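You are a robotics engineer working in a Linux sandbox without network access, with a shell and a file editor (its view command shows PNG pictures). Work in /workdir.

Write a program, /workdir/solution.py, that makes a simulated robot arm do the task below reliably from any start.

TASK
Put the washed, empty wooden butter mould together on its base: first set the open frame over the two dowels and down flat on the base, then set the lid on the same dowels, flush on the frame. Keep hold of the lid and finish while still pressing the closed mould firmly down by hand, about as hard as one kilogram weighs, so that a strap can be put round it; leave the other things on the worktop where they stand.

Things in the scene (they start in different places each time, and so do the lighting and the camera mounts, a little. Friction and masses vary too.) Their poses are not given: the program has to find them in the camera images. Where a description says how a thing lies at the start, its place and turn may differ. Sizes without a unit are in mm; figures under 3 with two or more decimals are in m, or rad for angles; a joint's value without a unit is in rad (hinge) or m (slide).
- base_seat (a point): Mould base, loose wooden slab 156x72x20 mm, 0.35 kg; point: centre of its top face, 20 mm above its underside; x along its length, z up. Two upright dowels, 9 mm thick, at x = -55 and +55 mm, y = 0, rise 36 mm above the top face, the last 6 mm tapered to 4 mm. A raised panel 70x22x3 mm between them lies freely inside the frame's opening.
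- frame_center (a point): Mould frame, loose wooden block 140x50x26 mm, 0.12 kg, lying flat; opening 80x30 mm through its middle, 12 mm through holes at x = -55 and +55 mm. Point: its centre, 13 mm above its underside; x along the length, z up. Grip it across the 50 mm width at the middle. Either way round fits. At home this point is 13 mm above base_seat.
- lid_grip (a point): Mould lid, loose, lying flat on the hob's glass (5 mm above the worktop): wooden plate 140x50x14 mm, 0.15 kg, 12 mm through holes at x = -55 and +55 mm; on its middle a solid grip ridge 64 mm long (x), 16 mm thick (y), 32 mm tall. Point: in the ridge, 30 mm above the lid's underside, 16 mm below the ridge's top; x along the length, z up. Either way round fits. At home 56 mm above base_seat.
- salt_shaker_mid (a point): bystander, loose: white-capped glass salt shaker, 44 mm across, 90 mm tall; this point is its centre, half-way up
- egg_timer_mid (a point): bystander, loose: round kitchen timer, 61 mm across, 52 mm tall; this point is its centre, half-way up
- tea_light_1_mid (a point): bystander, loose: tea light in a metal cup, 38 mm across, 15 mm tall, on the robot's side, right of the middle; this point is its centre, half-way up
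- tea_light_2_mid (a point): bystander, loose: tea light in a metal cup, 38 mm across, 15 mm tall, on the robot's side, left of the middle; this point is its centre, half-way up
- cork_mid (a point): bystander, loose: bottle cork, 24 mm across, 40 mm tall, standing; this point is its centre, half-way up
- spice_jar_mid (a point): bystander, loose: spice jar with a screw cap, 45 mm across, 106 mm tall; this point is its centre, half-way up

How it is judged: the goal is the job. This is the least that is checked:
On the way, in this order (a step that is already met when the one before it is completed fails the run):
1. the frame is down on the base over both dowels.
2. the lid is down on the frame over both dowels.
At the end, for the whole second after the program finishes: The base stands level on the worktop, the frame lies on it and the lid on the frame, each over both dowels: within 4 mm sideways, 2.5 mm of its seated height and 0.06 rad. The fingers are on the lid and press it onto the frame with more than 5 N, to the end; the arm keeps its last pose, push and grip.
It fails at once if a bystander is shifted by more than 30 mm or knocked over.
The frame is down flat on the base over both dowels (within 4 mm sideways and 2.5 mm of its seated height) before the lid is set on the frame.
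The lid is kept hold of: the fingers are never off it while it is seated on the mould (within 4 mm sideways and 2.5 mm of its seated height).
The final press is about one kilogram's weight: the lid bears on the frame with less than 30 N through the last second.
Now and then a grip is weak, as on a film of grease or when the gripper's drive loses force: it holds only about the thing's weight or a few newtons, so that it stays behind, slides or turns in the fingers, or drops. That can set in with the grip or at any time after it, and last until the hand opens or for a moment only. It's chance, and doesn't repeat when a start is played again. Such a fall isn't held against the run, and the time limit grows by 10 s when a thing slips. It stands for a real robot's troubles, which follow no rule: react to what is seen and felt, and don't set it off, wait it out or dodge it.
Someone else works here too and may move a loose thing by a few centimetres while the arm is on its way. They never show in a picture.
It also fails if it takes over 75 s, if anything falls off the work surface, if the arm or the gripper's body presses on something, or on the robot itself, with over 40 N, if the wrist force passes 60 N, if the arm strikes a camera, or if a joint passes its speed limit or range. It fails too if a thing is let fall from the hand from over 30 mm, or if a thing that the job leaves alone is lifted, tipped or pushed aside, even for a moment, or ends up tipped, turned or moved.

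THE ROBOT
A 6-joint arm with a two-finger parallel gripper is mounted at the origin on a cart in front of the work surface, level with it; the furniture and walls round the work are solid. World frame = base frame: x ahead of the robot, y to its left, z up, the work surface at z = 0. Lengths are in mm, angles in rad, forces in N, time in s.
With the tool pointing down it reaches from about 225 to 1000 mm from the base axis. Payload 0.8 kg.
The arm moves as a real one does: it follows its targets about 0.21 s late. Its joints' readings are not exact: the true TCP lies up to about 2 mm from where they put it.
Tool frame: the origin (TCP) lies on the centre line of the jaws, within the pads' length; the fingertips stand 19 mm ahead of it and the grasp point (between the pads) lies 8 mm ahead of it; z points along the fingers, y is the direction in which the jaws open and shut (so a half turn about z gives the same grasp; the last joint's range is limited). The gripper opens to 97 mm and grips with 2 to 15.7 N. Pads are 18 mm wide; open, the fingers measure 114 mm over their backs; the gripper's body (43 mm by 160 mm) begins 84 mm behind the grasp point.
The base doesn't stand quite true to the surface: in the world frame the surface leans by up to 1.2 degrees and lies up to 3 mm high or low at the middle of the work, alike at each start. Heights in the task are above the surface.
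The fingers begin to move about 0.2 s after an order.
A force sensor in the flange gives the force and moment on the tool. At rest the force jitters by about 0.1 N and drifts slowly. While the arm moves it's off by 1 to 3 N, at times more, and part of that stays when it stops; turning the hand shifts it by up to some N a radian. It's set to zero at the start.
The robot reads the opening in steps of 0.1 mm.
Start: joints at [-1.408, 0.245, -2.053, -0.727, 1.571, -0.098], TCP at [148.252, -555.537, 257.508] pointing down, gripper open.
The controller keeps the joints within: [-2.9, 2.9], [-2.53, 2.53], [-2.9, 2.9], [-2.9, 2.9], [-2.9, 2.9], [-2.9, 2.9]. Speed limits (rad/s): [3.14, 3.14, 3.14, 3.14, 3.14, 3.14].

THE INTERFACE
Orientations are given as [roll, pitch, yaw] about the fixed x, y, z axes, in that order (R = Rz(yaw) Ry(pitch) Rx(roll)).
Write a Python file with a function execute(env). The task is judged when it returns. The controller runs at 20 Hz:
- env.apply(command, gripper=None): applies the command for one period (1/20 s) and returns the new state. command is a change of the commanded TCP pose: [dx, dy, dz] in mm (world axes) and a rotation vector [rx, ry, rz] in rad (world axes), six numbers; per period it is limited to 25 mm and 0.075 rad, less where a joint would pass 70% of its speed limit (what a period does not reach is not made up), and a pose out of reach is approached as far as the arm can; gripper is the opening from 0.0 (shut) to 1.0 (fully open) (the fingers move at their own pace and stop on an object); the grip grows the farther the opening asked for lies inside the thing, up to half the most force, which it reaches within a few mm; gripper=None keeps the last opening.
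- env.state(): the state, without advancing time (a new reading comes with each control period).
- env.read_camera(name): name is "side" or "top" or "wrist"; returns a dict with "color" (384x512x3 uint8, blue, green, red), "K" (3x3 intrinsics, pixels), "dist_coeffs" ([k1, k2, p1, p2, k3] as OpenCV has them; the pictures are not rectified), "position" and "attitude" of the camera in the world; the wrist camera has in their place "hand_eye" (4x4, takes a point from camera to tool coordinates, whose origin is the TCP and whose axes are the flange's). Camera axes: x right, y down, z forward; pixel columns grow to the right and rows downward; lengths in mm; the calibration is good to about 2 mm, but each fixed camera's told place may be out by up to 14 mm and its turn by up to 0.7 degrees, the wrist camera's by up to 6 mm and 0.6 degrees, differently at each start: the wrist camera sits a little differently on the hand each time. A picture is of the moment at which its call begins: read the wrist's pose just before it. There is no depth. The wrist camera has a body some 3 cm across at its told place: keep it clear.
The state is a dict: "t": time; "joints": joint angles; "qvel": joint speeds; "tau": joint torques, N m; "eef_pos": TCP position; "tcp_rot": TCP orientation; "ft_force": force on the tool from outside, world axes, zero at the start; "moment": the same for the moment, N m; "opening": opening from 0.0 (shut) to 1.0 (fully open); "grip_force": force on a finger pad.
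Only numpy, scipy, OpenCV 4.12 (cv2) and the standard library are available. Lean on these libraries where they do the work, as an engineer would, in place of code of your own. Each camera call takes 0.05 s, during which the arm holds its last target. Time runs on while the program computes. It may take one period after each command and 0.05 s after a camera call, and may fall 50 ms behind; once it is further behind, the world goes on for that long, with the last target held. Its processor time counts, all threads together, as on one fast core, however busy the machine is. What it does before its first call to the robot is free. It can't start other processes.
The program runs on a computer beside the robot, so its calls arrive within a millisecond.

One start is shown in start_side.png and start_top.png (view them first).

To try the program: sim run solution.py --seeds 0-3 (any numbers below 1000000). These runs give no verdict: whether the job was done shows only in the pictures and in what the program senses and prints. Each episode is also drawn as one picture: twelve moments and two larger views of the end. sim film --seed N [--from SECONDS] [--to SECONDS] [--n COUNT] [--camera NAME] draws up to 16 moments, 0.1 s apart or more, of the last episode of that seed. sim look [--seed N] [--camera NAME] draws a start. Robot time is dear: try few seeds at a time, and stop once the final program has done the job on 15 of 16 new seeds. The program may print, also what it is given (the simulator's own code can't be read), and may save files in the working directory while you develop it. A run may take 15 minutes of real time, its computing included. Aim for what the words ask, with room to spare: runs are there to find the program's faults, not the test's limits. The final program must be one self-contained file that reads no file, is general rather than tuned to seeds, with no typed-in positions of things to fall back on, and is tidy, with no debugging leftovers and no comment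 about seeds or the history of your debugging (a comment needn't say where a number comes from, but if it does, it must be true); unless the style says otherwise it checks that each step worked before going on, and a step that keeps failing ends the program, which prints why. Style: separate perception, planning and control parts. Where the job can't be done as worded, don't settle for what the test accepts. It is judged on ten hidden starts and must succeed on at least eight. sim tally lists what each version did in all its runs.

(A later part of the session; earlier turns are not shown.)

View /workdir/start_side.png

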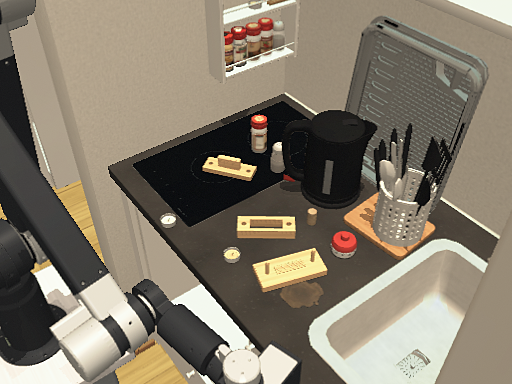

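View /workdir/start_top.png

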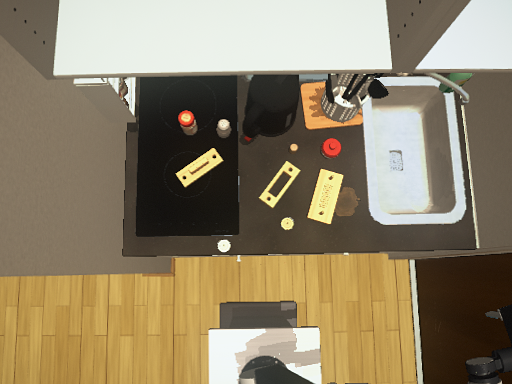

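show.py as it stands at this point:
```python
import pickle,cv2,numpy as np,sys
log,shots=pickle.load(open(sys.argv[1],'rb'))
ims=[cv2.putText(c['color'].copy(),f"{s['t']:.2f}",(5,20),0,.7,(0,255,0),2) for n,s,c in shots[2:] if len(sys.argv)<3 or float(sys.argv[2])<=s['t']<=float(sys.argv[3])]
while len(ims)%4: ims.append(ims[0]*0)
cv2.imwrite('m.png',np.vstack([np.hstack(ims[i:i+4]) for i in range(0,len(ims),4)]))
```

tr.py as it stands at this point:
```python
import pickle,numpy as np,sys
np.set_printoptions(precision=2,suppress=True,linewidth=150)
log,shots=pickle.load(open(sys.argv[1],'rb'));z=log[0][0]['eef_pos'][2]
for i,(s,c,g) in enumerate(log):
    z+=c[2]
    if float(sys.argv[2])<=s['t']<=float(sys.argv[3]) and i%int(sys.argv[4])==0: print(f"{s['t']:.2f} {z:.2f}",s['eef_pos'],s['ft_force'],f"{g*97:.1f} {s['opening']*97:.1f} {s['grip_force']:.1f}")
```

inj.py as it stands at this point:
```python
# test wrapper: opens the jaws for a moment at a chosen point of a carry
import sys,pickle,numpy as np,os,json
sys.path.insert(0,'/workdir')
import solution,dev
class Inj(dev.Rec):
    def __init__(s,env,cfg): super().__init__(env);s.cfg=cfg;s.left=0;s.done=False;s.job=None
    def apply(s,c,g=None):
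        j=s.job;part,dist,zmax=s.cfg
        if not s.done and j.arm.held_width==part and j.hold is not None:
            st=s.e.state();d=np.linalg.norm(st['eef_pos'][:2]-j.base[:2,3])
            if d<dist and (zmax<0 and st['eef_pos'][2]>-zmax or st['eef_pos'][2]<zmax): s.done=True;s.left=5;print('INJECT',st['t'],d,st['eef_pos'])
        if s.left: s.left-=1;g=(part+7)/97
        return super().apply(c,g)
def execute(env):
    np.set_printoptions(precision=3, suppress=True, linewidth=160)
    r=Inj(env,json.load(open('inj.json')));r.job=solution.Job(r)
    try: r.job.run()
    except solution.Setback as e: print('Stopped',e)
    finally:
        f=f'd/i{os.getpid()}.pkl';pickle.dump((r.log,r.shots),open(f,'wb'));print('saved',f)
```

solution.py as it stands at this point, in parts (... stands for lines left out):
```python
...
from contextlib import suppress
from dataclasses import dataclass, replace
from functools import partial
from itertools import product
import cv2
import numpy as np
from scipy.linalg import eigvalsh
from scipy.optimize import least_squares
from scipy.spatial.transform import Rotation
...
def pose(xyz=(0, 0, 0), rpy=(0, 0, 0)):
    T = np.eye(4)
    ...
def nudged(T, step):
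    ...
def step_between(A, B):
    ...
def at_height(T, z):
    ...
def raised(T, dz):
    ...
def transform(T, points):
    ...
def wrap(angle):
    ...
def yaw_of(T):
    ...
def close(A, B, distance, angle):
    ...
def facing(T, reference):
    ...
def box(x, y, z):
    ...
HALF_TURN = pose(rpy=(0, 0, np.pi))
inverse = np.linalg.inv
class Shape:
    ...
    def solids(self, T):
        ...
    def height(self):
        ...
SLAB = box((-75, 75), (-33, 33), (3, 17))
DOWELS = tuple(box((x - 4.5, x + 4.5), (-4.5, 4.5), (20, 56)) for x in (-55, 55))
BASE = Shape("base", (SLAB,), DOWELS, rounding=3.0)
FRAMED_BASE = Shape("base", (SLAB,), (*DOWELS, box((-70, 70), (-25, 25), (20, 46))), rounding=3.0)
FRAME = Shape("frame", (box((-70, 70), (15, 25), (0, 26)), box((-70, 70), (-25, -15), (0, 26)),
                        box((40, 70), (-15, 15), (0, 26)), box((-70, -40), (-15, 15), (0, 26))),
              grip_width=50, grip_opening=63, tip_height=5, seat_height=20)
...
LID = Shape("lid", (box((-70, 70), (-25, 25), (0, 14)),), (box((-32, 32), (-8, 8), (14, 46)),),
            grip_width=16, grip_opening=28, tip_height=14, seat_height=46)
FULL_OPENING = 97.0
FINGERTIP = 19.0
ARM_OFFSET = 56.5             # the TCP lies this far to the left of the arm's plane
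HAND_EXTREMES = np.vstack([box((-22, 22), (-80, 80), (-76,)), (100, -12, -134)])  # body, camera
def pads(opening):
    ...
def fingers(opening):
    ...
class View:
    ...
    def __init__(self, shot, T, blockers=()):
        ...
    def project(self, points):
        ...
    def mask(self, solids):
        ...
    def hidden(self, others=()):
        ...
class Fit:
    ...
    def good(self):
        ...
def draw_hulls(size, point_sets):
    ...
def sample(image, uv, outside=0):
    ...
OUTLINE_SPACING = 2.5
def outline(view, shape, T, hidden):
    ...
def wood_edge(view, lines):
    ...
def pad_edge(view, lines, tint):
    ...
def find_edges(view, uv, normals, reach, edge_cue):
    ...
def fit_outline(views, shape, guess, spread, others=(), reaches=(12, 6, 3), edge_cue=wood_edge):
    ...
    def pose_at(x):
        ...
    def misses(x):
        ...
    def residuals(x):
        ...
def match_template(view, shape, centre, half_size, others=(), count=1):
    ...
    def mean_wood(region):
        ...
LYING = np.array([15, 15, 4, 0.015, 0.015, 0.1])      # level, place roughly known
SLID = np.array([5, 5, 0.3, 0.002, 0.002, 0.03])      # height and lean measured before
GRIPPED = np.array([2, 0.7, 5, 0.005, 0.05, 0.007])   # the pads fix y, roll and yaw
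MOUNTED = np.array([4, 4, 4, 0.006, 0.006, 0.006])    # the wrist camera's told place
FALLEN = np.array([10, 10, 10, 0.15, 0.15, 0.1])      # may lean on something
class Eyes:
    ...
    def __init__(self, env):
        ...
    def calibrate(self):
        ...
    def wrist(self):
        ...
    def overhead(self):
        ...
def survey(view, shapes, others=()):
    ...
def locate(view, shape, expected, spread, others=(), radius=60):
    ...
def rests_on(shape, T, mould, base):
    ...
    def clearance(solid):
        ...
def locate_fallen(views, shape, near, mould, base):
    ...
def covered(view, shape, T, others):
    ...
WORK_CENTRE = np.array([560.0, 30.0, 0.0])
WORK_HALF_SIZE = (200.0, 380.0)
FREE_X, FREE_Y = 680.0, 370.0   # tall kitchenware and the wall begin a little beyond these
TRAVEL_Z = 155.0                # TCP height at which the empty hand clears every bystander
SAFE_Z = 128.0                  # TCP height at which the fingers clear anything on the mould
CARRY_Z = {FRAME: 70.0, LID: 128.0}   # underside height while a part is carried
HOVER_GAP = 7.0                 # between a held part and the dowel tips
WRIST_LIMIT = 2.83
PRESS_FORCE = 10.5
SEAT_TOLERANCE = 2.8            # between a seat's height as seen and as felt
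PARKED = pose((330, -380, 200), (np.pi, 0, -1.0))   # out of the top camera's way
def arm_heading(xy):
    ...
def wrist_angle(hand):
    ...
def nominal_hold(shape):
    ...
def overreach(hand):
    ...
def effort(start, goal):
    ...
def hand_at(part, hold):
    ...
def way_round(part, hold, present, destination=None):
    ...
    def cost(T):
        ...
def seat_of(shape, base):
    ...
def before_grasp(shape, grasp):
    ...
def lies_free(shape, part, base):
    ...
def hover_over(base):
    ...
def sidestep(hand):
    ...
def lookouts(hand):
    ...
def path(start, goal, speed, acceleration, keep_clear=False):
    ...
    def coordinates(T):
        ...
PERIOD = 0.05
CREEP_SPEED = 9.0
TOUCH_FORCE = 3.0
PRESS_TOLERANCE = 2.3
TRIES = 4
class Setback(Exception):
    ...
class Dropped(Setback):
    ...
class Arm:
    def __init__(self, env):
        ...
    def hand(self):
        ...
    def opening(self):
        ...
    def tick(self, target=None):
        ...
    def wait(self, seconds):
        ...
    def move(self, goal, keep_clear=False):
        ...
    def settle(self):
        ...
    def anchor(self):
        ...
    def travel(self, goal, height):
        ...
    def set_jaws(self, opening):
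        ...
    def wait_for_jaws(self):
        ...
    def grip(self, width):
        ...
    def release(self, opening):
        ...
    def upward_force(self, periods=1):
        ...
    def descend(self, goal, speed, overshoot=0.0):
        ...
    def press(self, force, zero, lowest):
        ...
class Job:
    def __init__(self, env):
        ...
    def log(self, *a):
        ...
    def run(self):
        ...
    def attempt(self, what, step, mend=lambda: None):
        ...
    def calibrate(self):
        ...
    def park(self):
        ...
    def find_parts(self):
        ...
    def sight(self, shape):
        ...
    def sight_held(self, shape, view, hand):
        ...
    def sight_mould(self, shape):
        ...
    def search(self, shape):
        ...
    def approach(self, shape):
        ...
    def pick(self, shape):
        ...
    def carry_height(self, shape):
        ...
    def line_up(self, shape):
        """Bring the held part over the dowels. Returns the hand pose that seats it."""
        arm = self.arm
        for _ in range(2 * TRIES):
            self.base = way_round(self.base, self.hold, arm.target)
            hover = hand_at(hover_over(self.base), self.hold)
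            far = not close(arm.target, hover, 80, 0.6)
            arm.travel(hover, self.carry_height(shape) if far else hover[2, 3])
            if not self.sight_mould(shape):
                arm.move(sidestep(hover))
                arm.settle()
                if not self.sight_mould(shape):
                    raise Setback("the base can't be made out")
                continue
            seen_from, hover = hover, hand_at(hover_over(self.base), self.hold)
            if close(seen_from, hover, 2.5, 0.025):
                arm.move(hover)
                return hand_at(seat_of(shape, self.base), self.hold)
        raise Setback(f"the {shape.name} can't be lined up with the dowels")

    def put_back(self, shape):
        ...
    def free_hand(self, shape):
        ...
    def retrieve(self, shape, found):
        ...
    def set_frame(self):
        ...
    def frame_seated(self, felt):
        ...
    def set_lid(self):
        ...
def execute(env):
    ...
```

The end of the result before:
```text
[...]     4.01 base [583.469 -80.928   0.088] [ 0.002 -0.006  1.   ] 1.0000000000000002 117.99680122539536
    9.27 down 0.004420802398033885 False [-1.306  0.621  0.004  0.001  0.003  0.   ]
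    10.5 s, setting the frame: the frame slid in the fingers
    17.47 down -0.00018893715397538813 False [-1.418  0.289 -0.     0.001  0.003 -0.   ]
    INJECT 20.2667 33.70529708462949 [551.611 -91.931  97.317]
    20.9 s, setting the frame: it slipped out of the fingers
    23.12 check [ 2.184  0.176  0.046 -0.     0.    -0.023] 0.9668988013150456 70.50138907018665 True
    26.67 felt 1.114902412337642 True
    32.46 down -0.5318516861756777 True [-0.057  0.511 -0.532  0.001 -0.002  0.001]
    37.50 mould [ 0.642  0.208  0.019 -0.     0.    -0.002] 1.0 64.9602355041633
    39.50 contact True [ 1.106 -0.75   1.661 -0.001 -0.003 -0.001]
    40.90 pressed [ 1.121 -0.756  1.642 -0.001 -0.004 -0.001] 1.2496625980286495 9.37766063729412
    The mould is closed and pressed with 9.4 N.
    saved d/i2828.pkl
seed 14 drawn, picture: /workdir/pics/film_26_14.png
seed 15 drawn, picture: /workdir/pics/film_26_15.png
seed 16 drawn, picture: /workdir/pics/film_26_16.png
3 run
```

```bash
cd /workdir; python3 show.py d/i2825.pkl 9 28; cp m.png a.png; python3 show.py d/i2828.pkl 9 11; cp m.png b.png;  python3 show.py d/i2829.pkl 14 43; python3 -c "
import cv2,numpy as np;cv2.imwrite('m2.png',np.vstack([cv2.imread('a.png'),cv2.imread('b.png')]))"; python3 tr.py d/i2825.pkl 9.9 11 2;python3 tr.py d/i2825.pkl 18 19.2 2; python3 tr.py d/i2828.pkl 9.6 10.8 2
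```

View /workdir/m2.png

View /workdir/m.png

```text
9.91 23.17 [ 603.19 -191.53   24.04] [0.1  0.37 0.55] 0.0 50.1 7.8
10.01 23.17 [ 603.19 -191.52   24.05] [-0.04  0.55  0.52] 0.0 50.1 7.9
10.11 24.06 [ 603.2  -191.52   24.05] [0.32 0.44 0.67] 0.0 50.2 6.6
10.21 29.17 [ 603.19 -191.52   24.04] [0.04 0.4  0.4 ] 0.0 50.2 6.0
10.31 34.28 [ 602.95 -191.44   23.87] [ 1.2   0.26 -0.16] 0.0 50.2 6.0
10.41 35.17 [ 602.2 -191.1   25.6] [ 0.77 -0.16 -1.06] 0.0 50.2 6.0
10.51 35.17 [ 602.96 -191.4    30.49] [ 0.23  0.27 -0.14] 0.0 50.1 6.0
10.61 35.17 [ 603.53 -191.63   33.74] [ 0.31  0.46 -0.6 ] 0.0 50.1 6.0
10.71 35.17 [ 603.75 -191.73   35.16] [ 0.63  0.6  -1.11] 0.0 50.1 6.0
10.86 35.17 [ 603.84 -191.77   35.89] [ 0.46  0.95 -1.37] 0.0 50.1 6.0
10.96 35.17 [ 603.88 -191.78   36.1 ] [ 0.81  0.92 -0.92] 0.0 50.1 6.0
18.01 23.16 [ 603.27 -191.16   24.03] [0.03 0.35 0.8 ] 0.0 50.2 7.8
18.11 23.16 [ 603.27 -191.15   24.02] [0.21 0.4  0.5 ] 0.0 50.2 7.8
18.21 24.05 [ 603.27 -191.13   24.01] [ 0.43  0.72 -0.27] 0.0 50.2 6.2
18.31 29.16 [ 603.27 -191.14   24.02] [ 0.43  0.66 -0.11] 0.0 50.2 5.6
18.41 34.27 [ 603.02 -191.08   23.85] [ 1.19 -0.82  0.26] 0.0 50.2 5.6
18.51 35.16 [ 602.3  -190.73   25.6 ] [ 0.73  0.82 -0.87] 0.0 50.2 5.6
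18.61 35.16 [ 603.05 -191.04   30.47] [ 0.43  0.63 -1.47] 0.0 50.2 5.6
18.71 35.16 [ 603.63 -191.27   33.74] [ 0.88  0.26 -0.86] 0.0 50.1 5.6
18.81 35.16 [ 603.85 -191.37   35.17] [ 0.64  1.09 -0.88] 0.0 50.1 5.6
18.96 35.16 [ 603.95 -191.41   35.89] [ 0.4   0.61 -0.69] 0.0 50.1 5.6
19.06 35.16 [ 603.98 -191.43   36.09] [ 0.76  0.61 -0.84] 0.0 50.1 5.6
19.16 32.66 [ 604.   -191.43   36.18] [ 0.54  0.42 -0.78] 0.0 50.1 5.6
9.62 24.72 [ 455.03 -119.33   25.26] [-0.25 -0.06  0.53] 0.0 53.8 0.0
9.72 24.72 [ 455.1  -119.28   25.28] [-0.27 -0.36  0.54] 0.0 50.2 7.8
9.82 24.72 [ 455.1  -119.28   25.28] [ 0.06 -0.38  0.69] 0.0 50.2 7.8
9.92 27.83 [ 455.42 -119.41   25.36] [-0.23 -0.11  0.18] 0.0 50.2 7.8
10.02 33.61 [ 455.72 -119.52   25.41] [ 0.21 -0.51  1.32] 0.0 50.2 7.9
10.12 36.72 [ 454.94 -119.21   26.21] [-0.14 -0.11 -1.16] 0.0 50.1 7.8
10.22 36.72 [ 455.71 -119.52   31.01] [-0.35 -0.23 -2.12] 0.0 50.1 7.9
10.32 36.72 [ 456.55 -119.86   34.88] [ 0.04 -0.31 -1.06] 0.0 50.1 7.8
10.42 36.72 [ 456.85 -119.99   36.55] [-0.23  0.04 -1.3 ] 0.0 50.1 7.9
10.52 36.72 [ 456.92 -120.02   37.14] [-0.21  0.43 -1.13] 0.0 50.1 7.8
10.67 36.72 [ 456.96 -120.03   37.45] [-0.26  0.03 -0.97] 0.0 50.1 7.8
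10.77 35.47 [ 456.98 -120.04   37.56] [-0.1  -0.05 -0.99] 0.0 50.1 7.9
```

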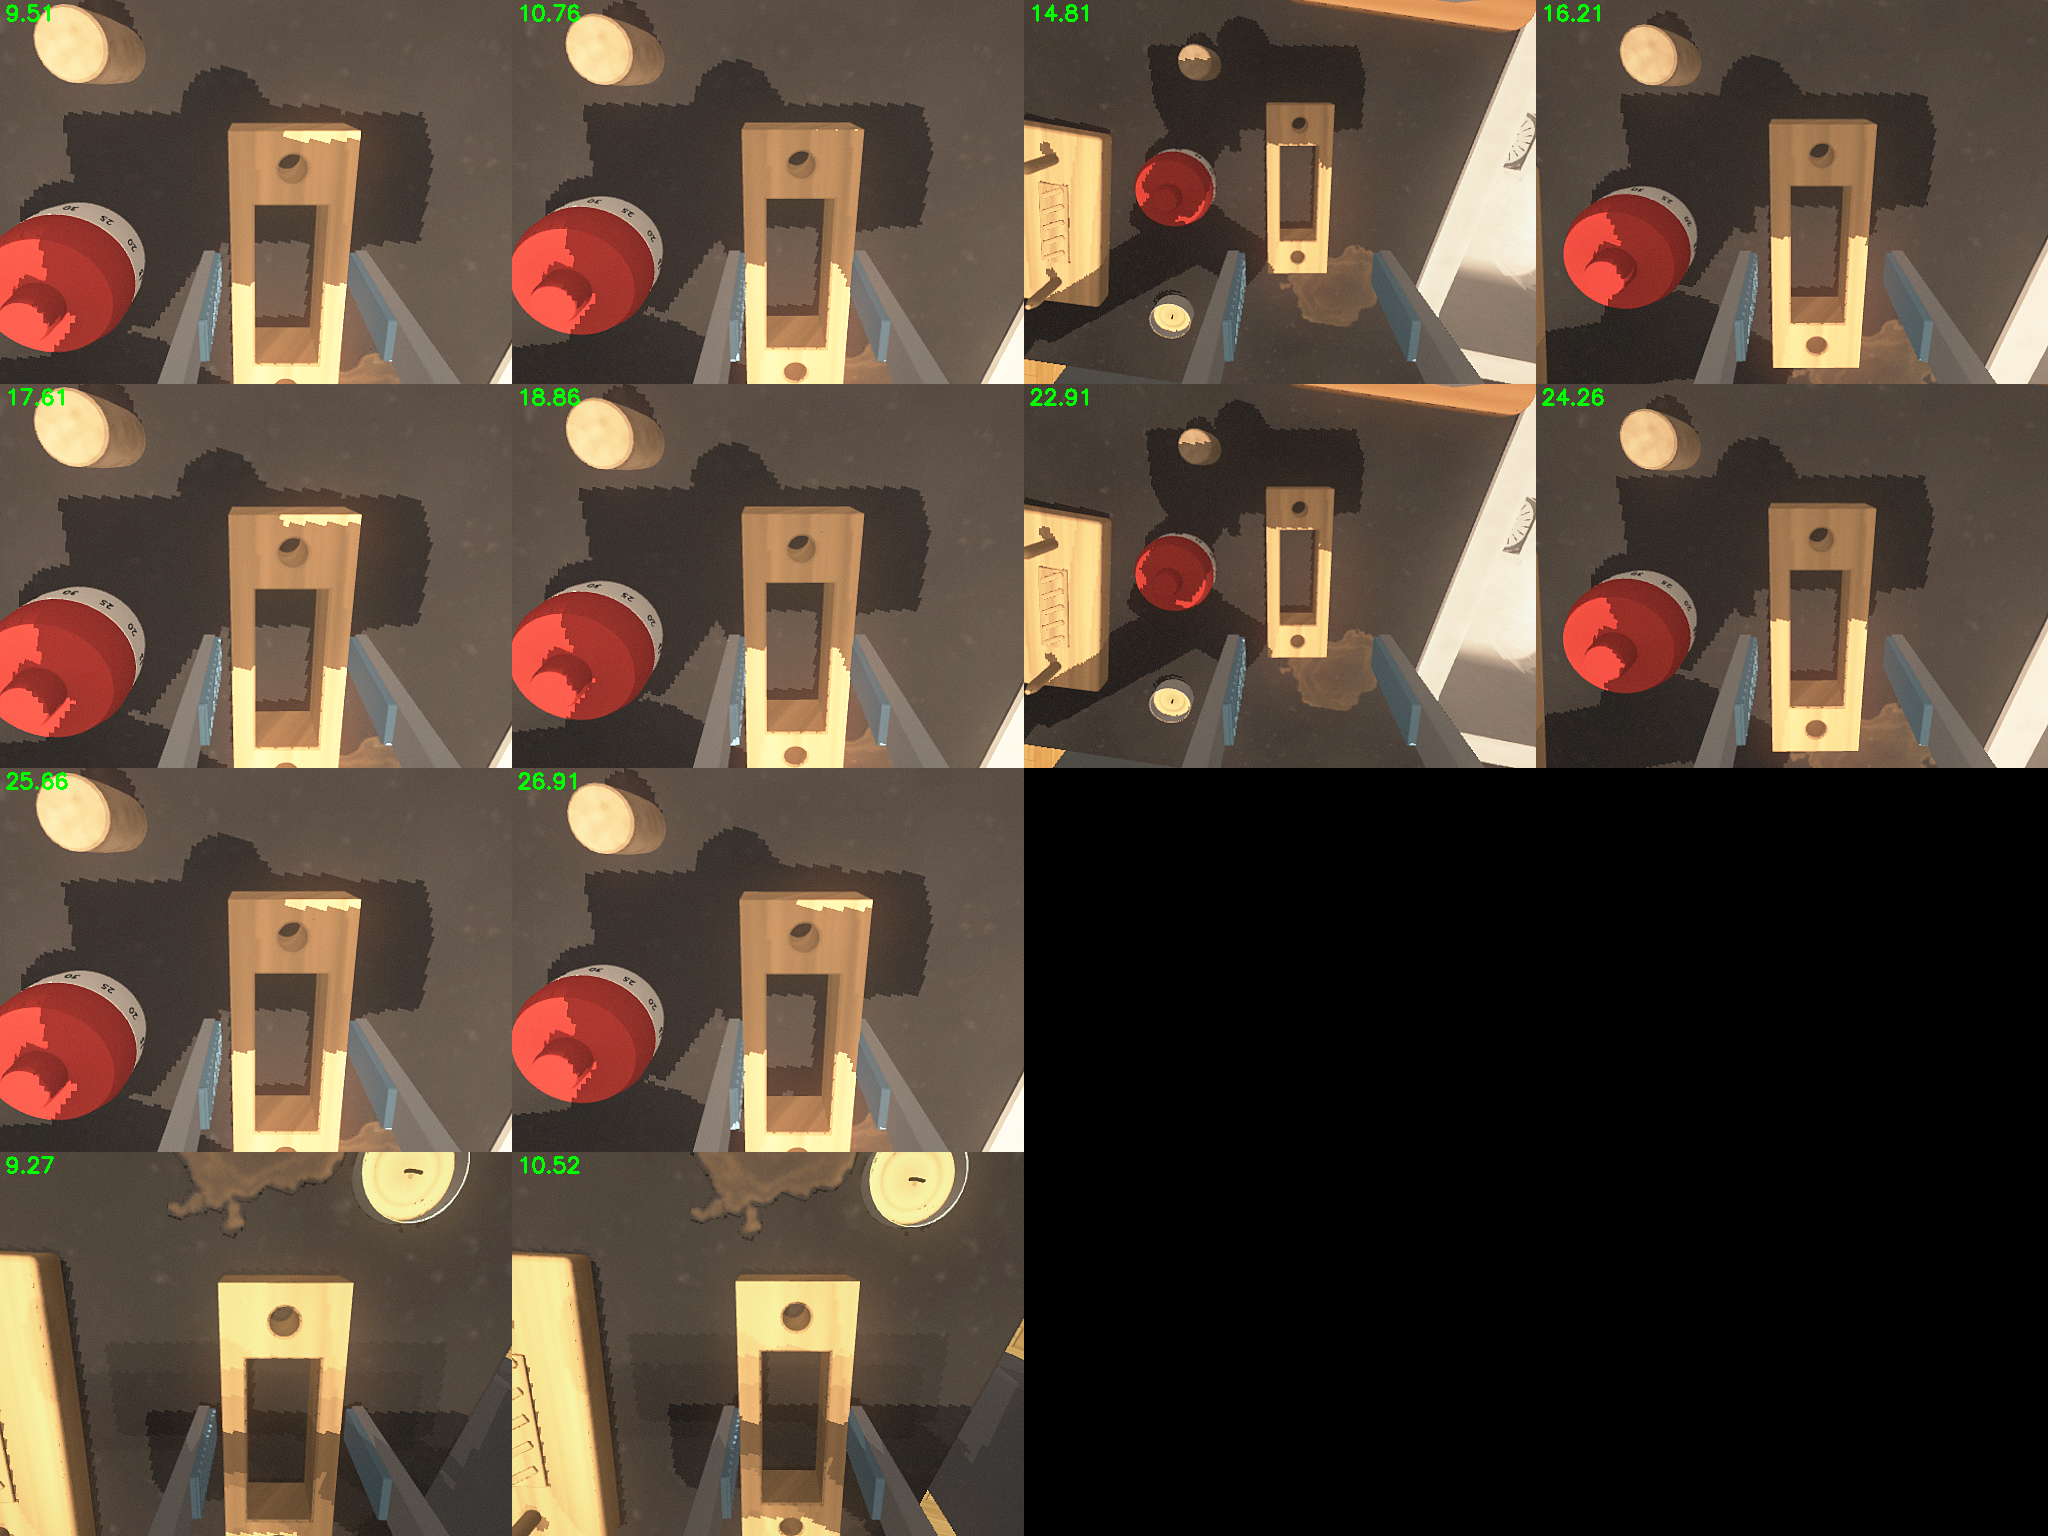

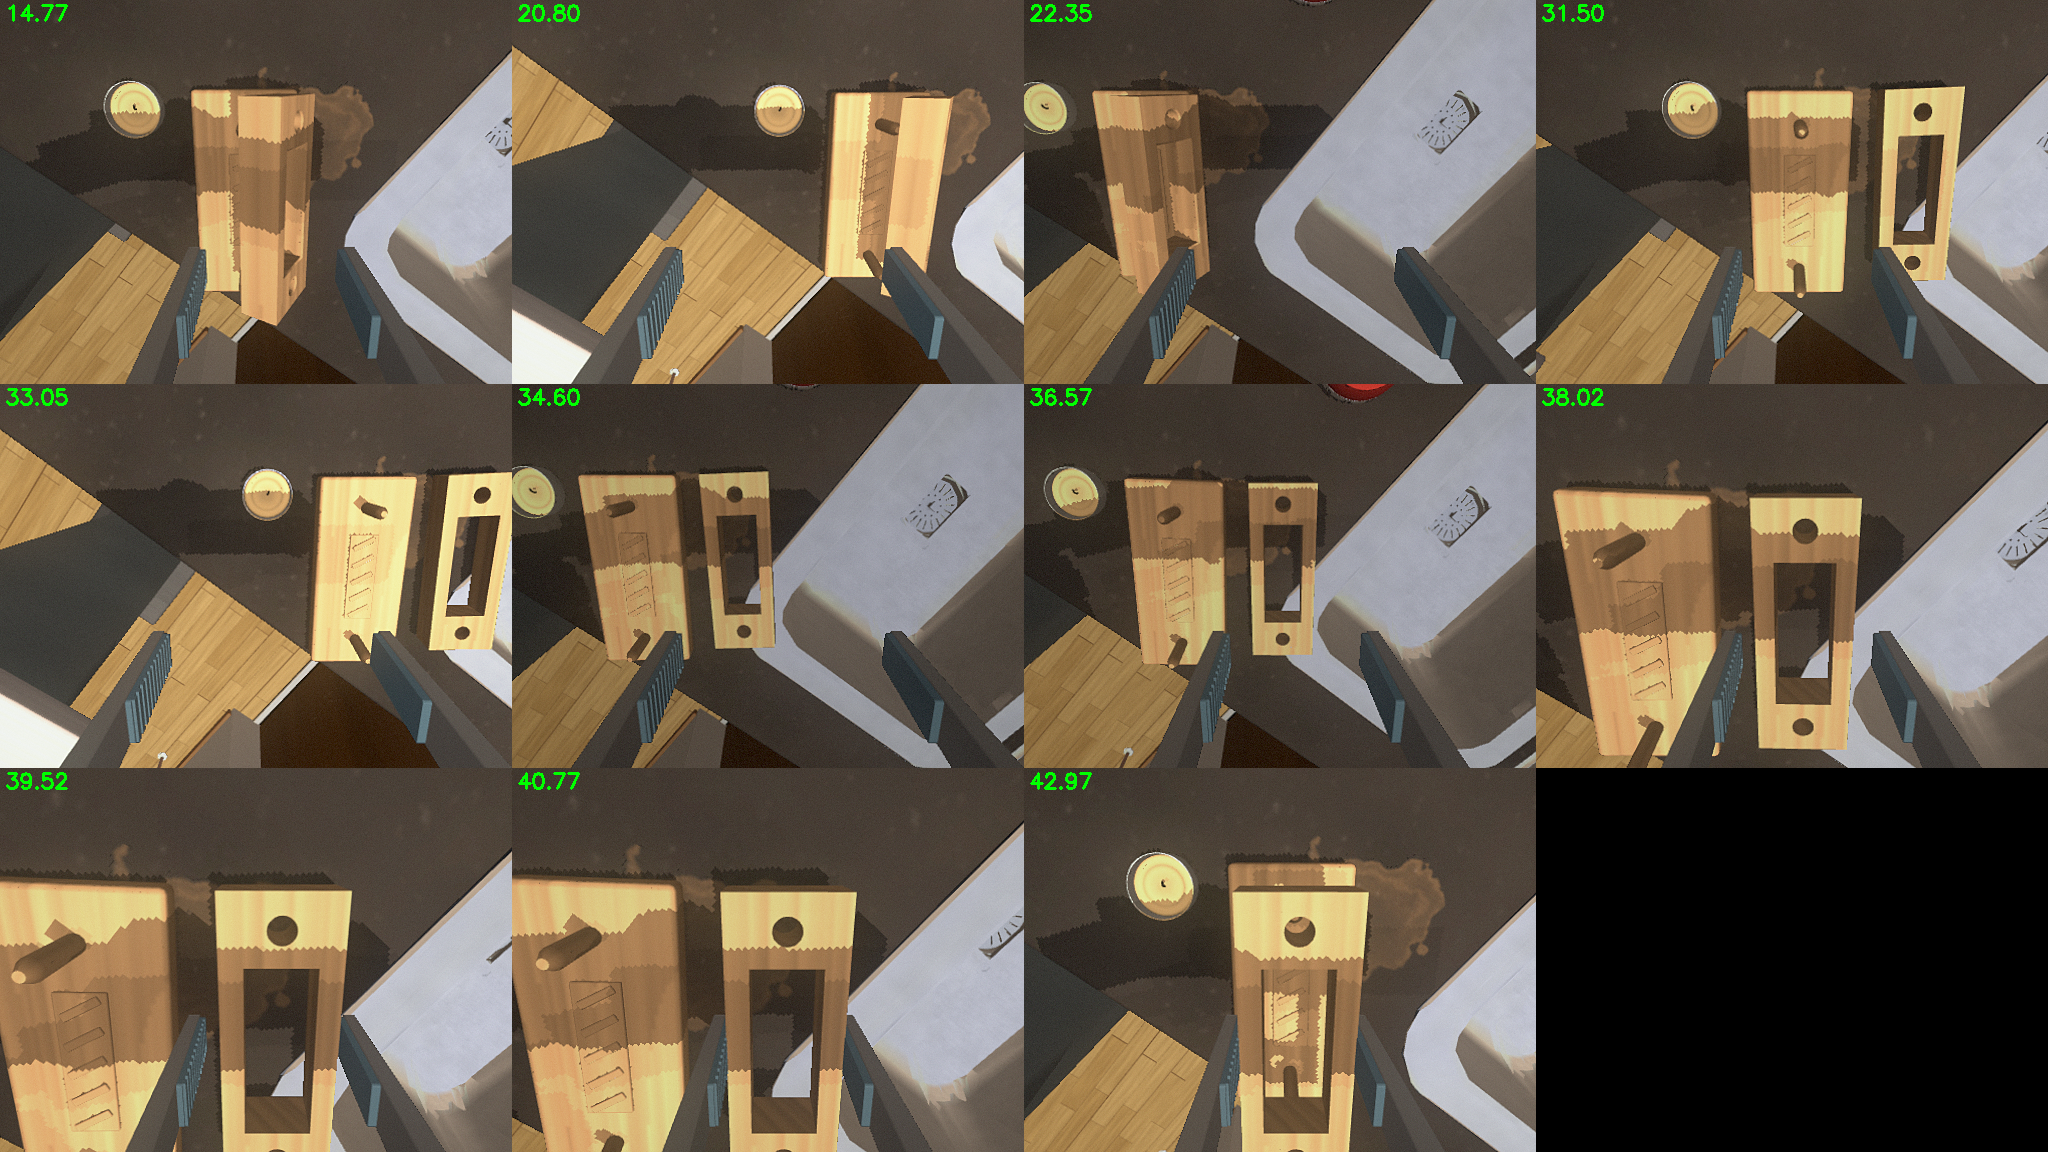

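```bash
cd /workdir; sed -i 's/^TRIES = 4/TRIES = 6/; s/range(2 \* TRIES)/range(TRIES)/' solution.py
python3 - <<'E'
s=open('inj.py').read()
s=s.replace("        if s.left:","""        if j.arm.held_width and j.hold is not None and j.arm.held_width not in s.moved and j.arm.hand[2,3]>60 and s.shift:
            s.moved.append(j.arm.held_width);a=np.random.default_rng().uniform(0,6.3)
            j.base=solution.nudged(j.base,np.r_[32*np.cos(a),32*np.sin(a),0,0,0,.15*np.sin(5*a)]);print('SHIFT',a)
        if s.left:""").replace("part,dist,zmax=s.cfg","part,dist,zmax,s.shift=s.cfg").replace("s.job=None","s.job=None;s.moved=[]")
s=s.replace("""    def apply(s,c,g=None):""","""    def apply(s,c,g=None):""")
open('inj.py','w').write(s)
E
echo '[16,130,999,0]' > inj.json; sim run inj.py --seeds 17,18 2>&1 | grep -v -e survey -e held -e calib; echo '[16,45,999,0]' > inj.json; sim run inj.py --seeds 19,20 2>&1 | grep -v -e survey -e held -e calib -e sight
```

```text
seed 17: ran (70.73 s, 5.22 s of it while the program computed)
  peaks (forces smoothed over 0.04 s; joint_speed as a share of its limit): {'wrist_N': 24.32, 'joint_speed': 0.34}
  printed:
    3.48 base [ 444.031 -129.178    0.816] [ 0.003 -0.014  1.   ] 0.9999999999999999 120.4846202101517
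    5.69 sight frame [ 586.297 -193.238    1.776] [0.014 0.    1.   ] 0.9256415404497216 160.2803006558969
    7.37 sight frame [ 586.615 -192.537    0.323] [ 0.007 -0.007  1.   ] 0.939819605198507 182.70722811245793
    8.77 down -0.03911167621092204 False [-0.869  0.307 -0.039  0.001  0.002 -0.   ]
    8.77 sight frame [ 586.764 -192.41     0.376] [ 0.002 -0.011  1.   ] 0.9066274935592306 135.71037436090097
    12.52 mould [-0.106  0.419  0.011 -0.    -0.     0.001] 0.9999999999999998 64.87709750364765
    14.92 contact True [ 0.771 -0.309  0.662 -0.002 -0.004  0.   ]
    16.67 check [ 0.088 -0.355 -0.149 -0.    -0.    -0.001] 0.9999999999999999 73.0260479660477 True
    18.87 sight lid [517.073 170.686  11.398] [-0.008  0.003  1.   ] 0.9999999999999998 87.72354974213583
    20.43 sight lid [516.664 171.265  10.125] [-0.011  0.002  1.   ] 1.0000000000000002 90.164078523574
    22.43 down -0.6365828669646305 True [ 0.288 -0.297 -0.637  0.    -0.002 -0.   ]
    22.43 sight lid [517.136 171.604   9.961] [-0.006 -0.003  1.   ] 1.0000000000000002 91.91379428976944
    INJECT 25.725 127.8855197861693 [475.783  -5.237 160.507]
    26.3 s, setting the lid: it slipped out of the fingers
    29.82 fallen 0.732775186713482 [552.212 -58.796  16.326] [-0.384 -0.282  0.879] 0.5347034913902524 87.66886058374347 77.49999999999986
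    35.52 retrieve 12.378072249340924
    36.4 s, setting the lid: it slipped out of the fingers
    40.48 fallen 0.7896594668059858 [ 444.181 -129.733   47.36 ] [ 0.002 -0.013  1.   ] 1.0 0.0 0.0
    45.23 sight lid [552.735 -63.765  18.979] [ 0.005 -0.002  1.   ] 0.0 37.62049117458272
    45.2 s, setting the lid: the lid isn't where it was seen
    48.38 fallen 0.6862252106140172 [526.839 -35.115  33.438] [0.628 0.672 0.393] 0.35446585157055205 41.62737875274792 159.99999999999986
    53.10 sight lid [552.758 -63.752  19.081] [ 0.005 -0.002  1.   ] 0.0 37.621881851161014
    53.1 s, setting the lid: the lid isn't where it was seen
    56.24 fallen 0.6808940286680362 [526.813 -35.101  33.433] [0.628 0.672 0.392] 0.3541565958213662 41.632054016563416 160.00000000000014
    61.00 sight lid [552.774 -63.797  18.904] [ 0.004 -0.001  1.   ] 0.0 37.62194600398022
    61.0 s, setting the lid: the lid isn't where it was seen
    64.16 fallen 0.6933527920023548 [526.855 -35.083  33.44 ] [0.627 0.672 0.394] 0.353658719684003 41.68670435175648 160.00000000000034
    68.80 sight lid [552.825 -63.851  18.499] [0.    0.001 1.   ] 0.0 35.12783961990041
    68.8 s, setting the lid: the lid isn't where it was seen
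    Stopped setting the lid failed 6 times, last because the lid isn't where it was seen
    saved d/i2961.pkl
seed 18: ran (50.58 s, 5.03 s of it while the program computed)
  peaks (forces smoothed over 0.04 s; joint_speed as a share of its limit): {'wrist_N': 8.23, 'joint_speed': 0.24}; upsets: ['mould_frame was moved 35 mm at 2.3 s']
  printed:
    4.20 base [604.684 -48.783   1.103] [-0.    -0.016  1.   ] 0.9999999999999999 117.87979677420682
    6.36 sight frame [ 533.013 -152.765    1.421] [ 0.    -0.013  1.   ] 0.8003218716367942 117.7267119347264
    8.13 sight frame [ 532.968 -152.334    0.826] [ 0.005 -0.012  1.   ] 0.8943810423568933 160.19412608080125
    9.48 down -0.21370617924743485 False [-1.437  0.397 -0.214  0.001  0.003 -0.   ]
    9.48 sight frame [ 532.954 -152.312    0.729] [ 0.005 -0.011  1.   ] 0.8675617818537995 119.25479663024643
    12.93 mould [ 0.077  0.195  0.009  0.     0.    -0.   ] 0.9999999999999998 64.96027003014322
    15.33 contact True [ 0.513 -0.122  0.475 -0.001 -0.003 -0.   ]
    17.03 check [-0.063  0.106 -0.06  -0.001 -0.     0.   ] 0.9999999999999999 73.03319547120026 True
    19.33 sight lid [519.596 280.292  10.653] [-0.012 -0.012  1.   ] 1.0 95.06458300663826
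    20.79 sight lid [519.362 280.387  11.16 ] [-0.01 -0.    1.  ] 0.9999999999999998 87.68377361608674
    22.84 down -0.4383361616763679 True [ 0.51   0.343 -0.438  0.001 -0.003  0.   ]
    22.84 sight lid [520.359 280.23   10.812] [-0.011 -0.005  1.   ] 0.9999999999999999 60.69324165505285
    INJECT 26.2417 122.70510032305404 [572.04   69.797 162.014]
    26.8 s, setting the lid: it slipped out of the fingers
    29.69 fallen 0.7768533886953816 [514.528 -47.794  23.507] [0.828 0.293 0.478] 0.7456987248173512 165.9274683018822 382.500000000001
    29.7 s, setting the lid: the lid has toppled over
    34.06 fallen 0.7706153847238219 [514.523 -47.731  23.298] [0.829 0.292 0.477] 0.7323170285535263 165.32730928123553 370.0
    34.1 s, setting the lid: the lid has toppled over
    38.45 fallen 0.7768970908795623 [514.519 -47.722  23.321] [0.829 0.292 0.477] 0.7309360173090288 164.9454768265895 367.50000000000057
    38.5 s, setting the lid: the lid has toppled over
    42.88 fallen 0.7702739027430952 [514.483 -47.706  23.242] [0.829 0.292 0.478] 0.724808744866113 166.71384935386047 370.0000000000003
    42.9 s, setting the lid: the lid has toppled over
    47.34 fallen 0.763758779639286 [514.531 -47.776  23.318] [0.829 0.291 0.477] 0.7307310012745094 163.8193822773066 367.4999999999993
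    47.3 s, setting the lid: the lid has toppled over
    Stopped setting the lid failed 6 times, last because the lid has toppled over
    saved d/i2962.pkl
seed 17 drawn, picture: /workdir/pics/film_28_17.png
seed 18 drawn, picture: /workdir/pics/film_28_18.png
2 run
seed 19: ran (55.89 s, 1.49 s of it while the program computed)
  peaks (forces smoothed over 0.04 s; joint_speed as a share of its limit): {'wrist_N': 12.0, 'joint_speed': 0.35}
  printed:
    3.95 base [491.381 -46.496   1.525] [ 0.006 -0.012  1.   ] 1.0 117.80325680512343
    9.20 down 0.29844350763951155 False [-0.246 -0.182  0.298  0.     0.001 -0.   ]
    12.80 mould [-0.076 -0.001  0.023  0.    -0.     0.001] 1.0 64.90810087113611
    15.20 contact True [ 0.781 -0.185  0.623 -0.001 -0.004  0.   ]
    16.95 check [-0.163 -0.188 -0.022  0.    -0.    -0.001] 0.9669099136195064 70.5263795274085 True
    22.74 down -0.16286083160471776 True [ 0.349 -0.891 -0.163  0.    -0.002 -0.001]
    INJECT 26.1917 38.36451613952854 [509.957 -13.25  161.827]
    26.8 s, setting the lid: it slipped out of the fingers
    30.64 fallen 0.6630469222235765 [494.543 -58.471  47.629] [-0.008 -0.018  1.   ] 0.8183892943463162 29.613958931711455 215.0
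    34.92 retrieve 0.4119290288164734
    45.94 down -0.5255872114411488 True [ 0.434 -0.928 -0.526  0.    -0.002 -0.001]
    50.64 mould [-2.88   0.3    0.025 -0.    -0.    -0.001] 0.9999999999999998 64.89446431920193
    51.09 mould [-0.194 -0.061  0.007  0.    -0.     0.   ] 0.9999999999999998 64.93765594668534
    53.19 contact True [ 0.861 -0.438  0.68  -0.001 -0.004 -0.   ]
    54.59 pressed [ 0.988 -0.467  0.678 -0.001 -0.005 -0.   ] 0.23350310862775814 12.135005666313866
    The mould is closed and pressed with 12.1 N.
    saved d/i2998.pkl
seed 20: ran (55.46 s, 1.66 s of it while the program computed)
  peaks (forces smoothed over 0.04 s; joint_speed as a share of its limit): {'wrist_N': 10.89, 'joint_speed': 0.24}; upsets: ['mould_frame was moved 26 mm at 1.8 s']
  printed:
    3.64 base [ 520.34  -122.62     0.686] [ 0.004 -0.004  1.   ] 0.9999999999999999 120.4963807833131
    9.14 down 0.2102134757959817 False [-0.335  0.569  0.21   0.001  0.001  0.   ]
    12.74 mould [ 0.179  0.365  0.046 -0.    -0.    -0.002] 1.0 64.95240430706329
    15.14 contact True [ 0.527 -0.178  0.33  -0.001 -0.003 -0.   ]
    16.89 check [ 0.16  -0.302  0.286 -0.    -0.     0.002] 0.9999999999999999 70.50375312333503 True
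    22.48 down -0.546709102675976 True [ 0.034  0.017 -0.547  0.001 -0.002  0.   ]
    INJECT 26.0333 43.93812880947935 [528.026 -79.237 161.006]
    26.6 s, setting the lid: it slipped out of the fingers
    30.38 fallen 0.7725024050049041 [ 520.598 -124.249   47.02 ] [-0.002 -0.039  0.999] 0.8005265682718558 27.510151182688357 210.00000000000017
    34.71 retrieve 0.6206833055334187
    45.86 down -0.4155783550726113 True [-0.12   0.104 -0.416  0.001 -0.002  0.   ]
    50.76 mould [-0.944  0.558  0.022 -0.    -0.    -0.001] 1.0 64.94194182198981
    52.76 contact True [ 0.621 -0.47   1.397 -0.001 -0.003 -0.   ]
    54.16 pressed [ 0.769 -0.51   1.386 -0.001 -0.004 -0.   ] 0.6817448527407493 8.807515114090826
    The mould is closed and pressed with 8.8 N.
    saved d/i2997.pkl
seed 19 drawn, picture: /workdir/pics/film_30_19.png
seed 20 drawn, picture: /workdir/pics/film_30_20.png
2 run
```

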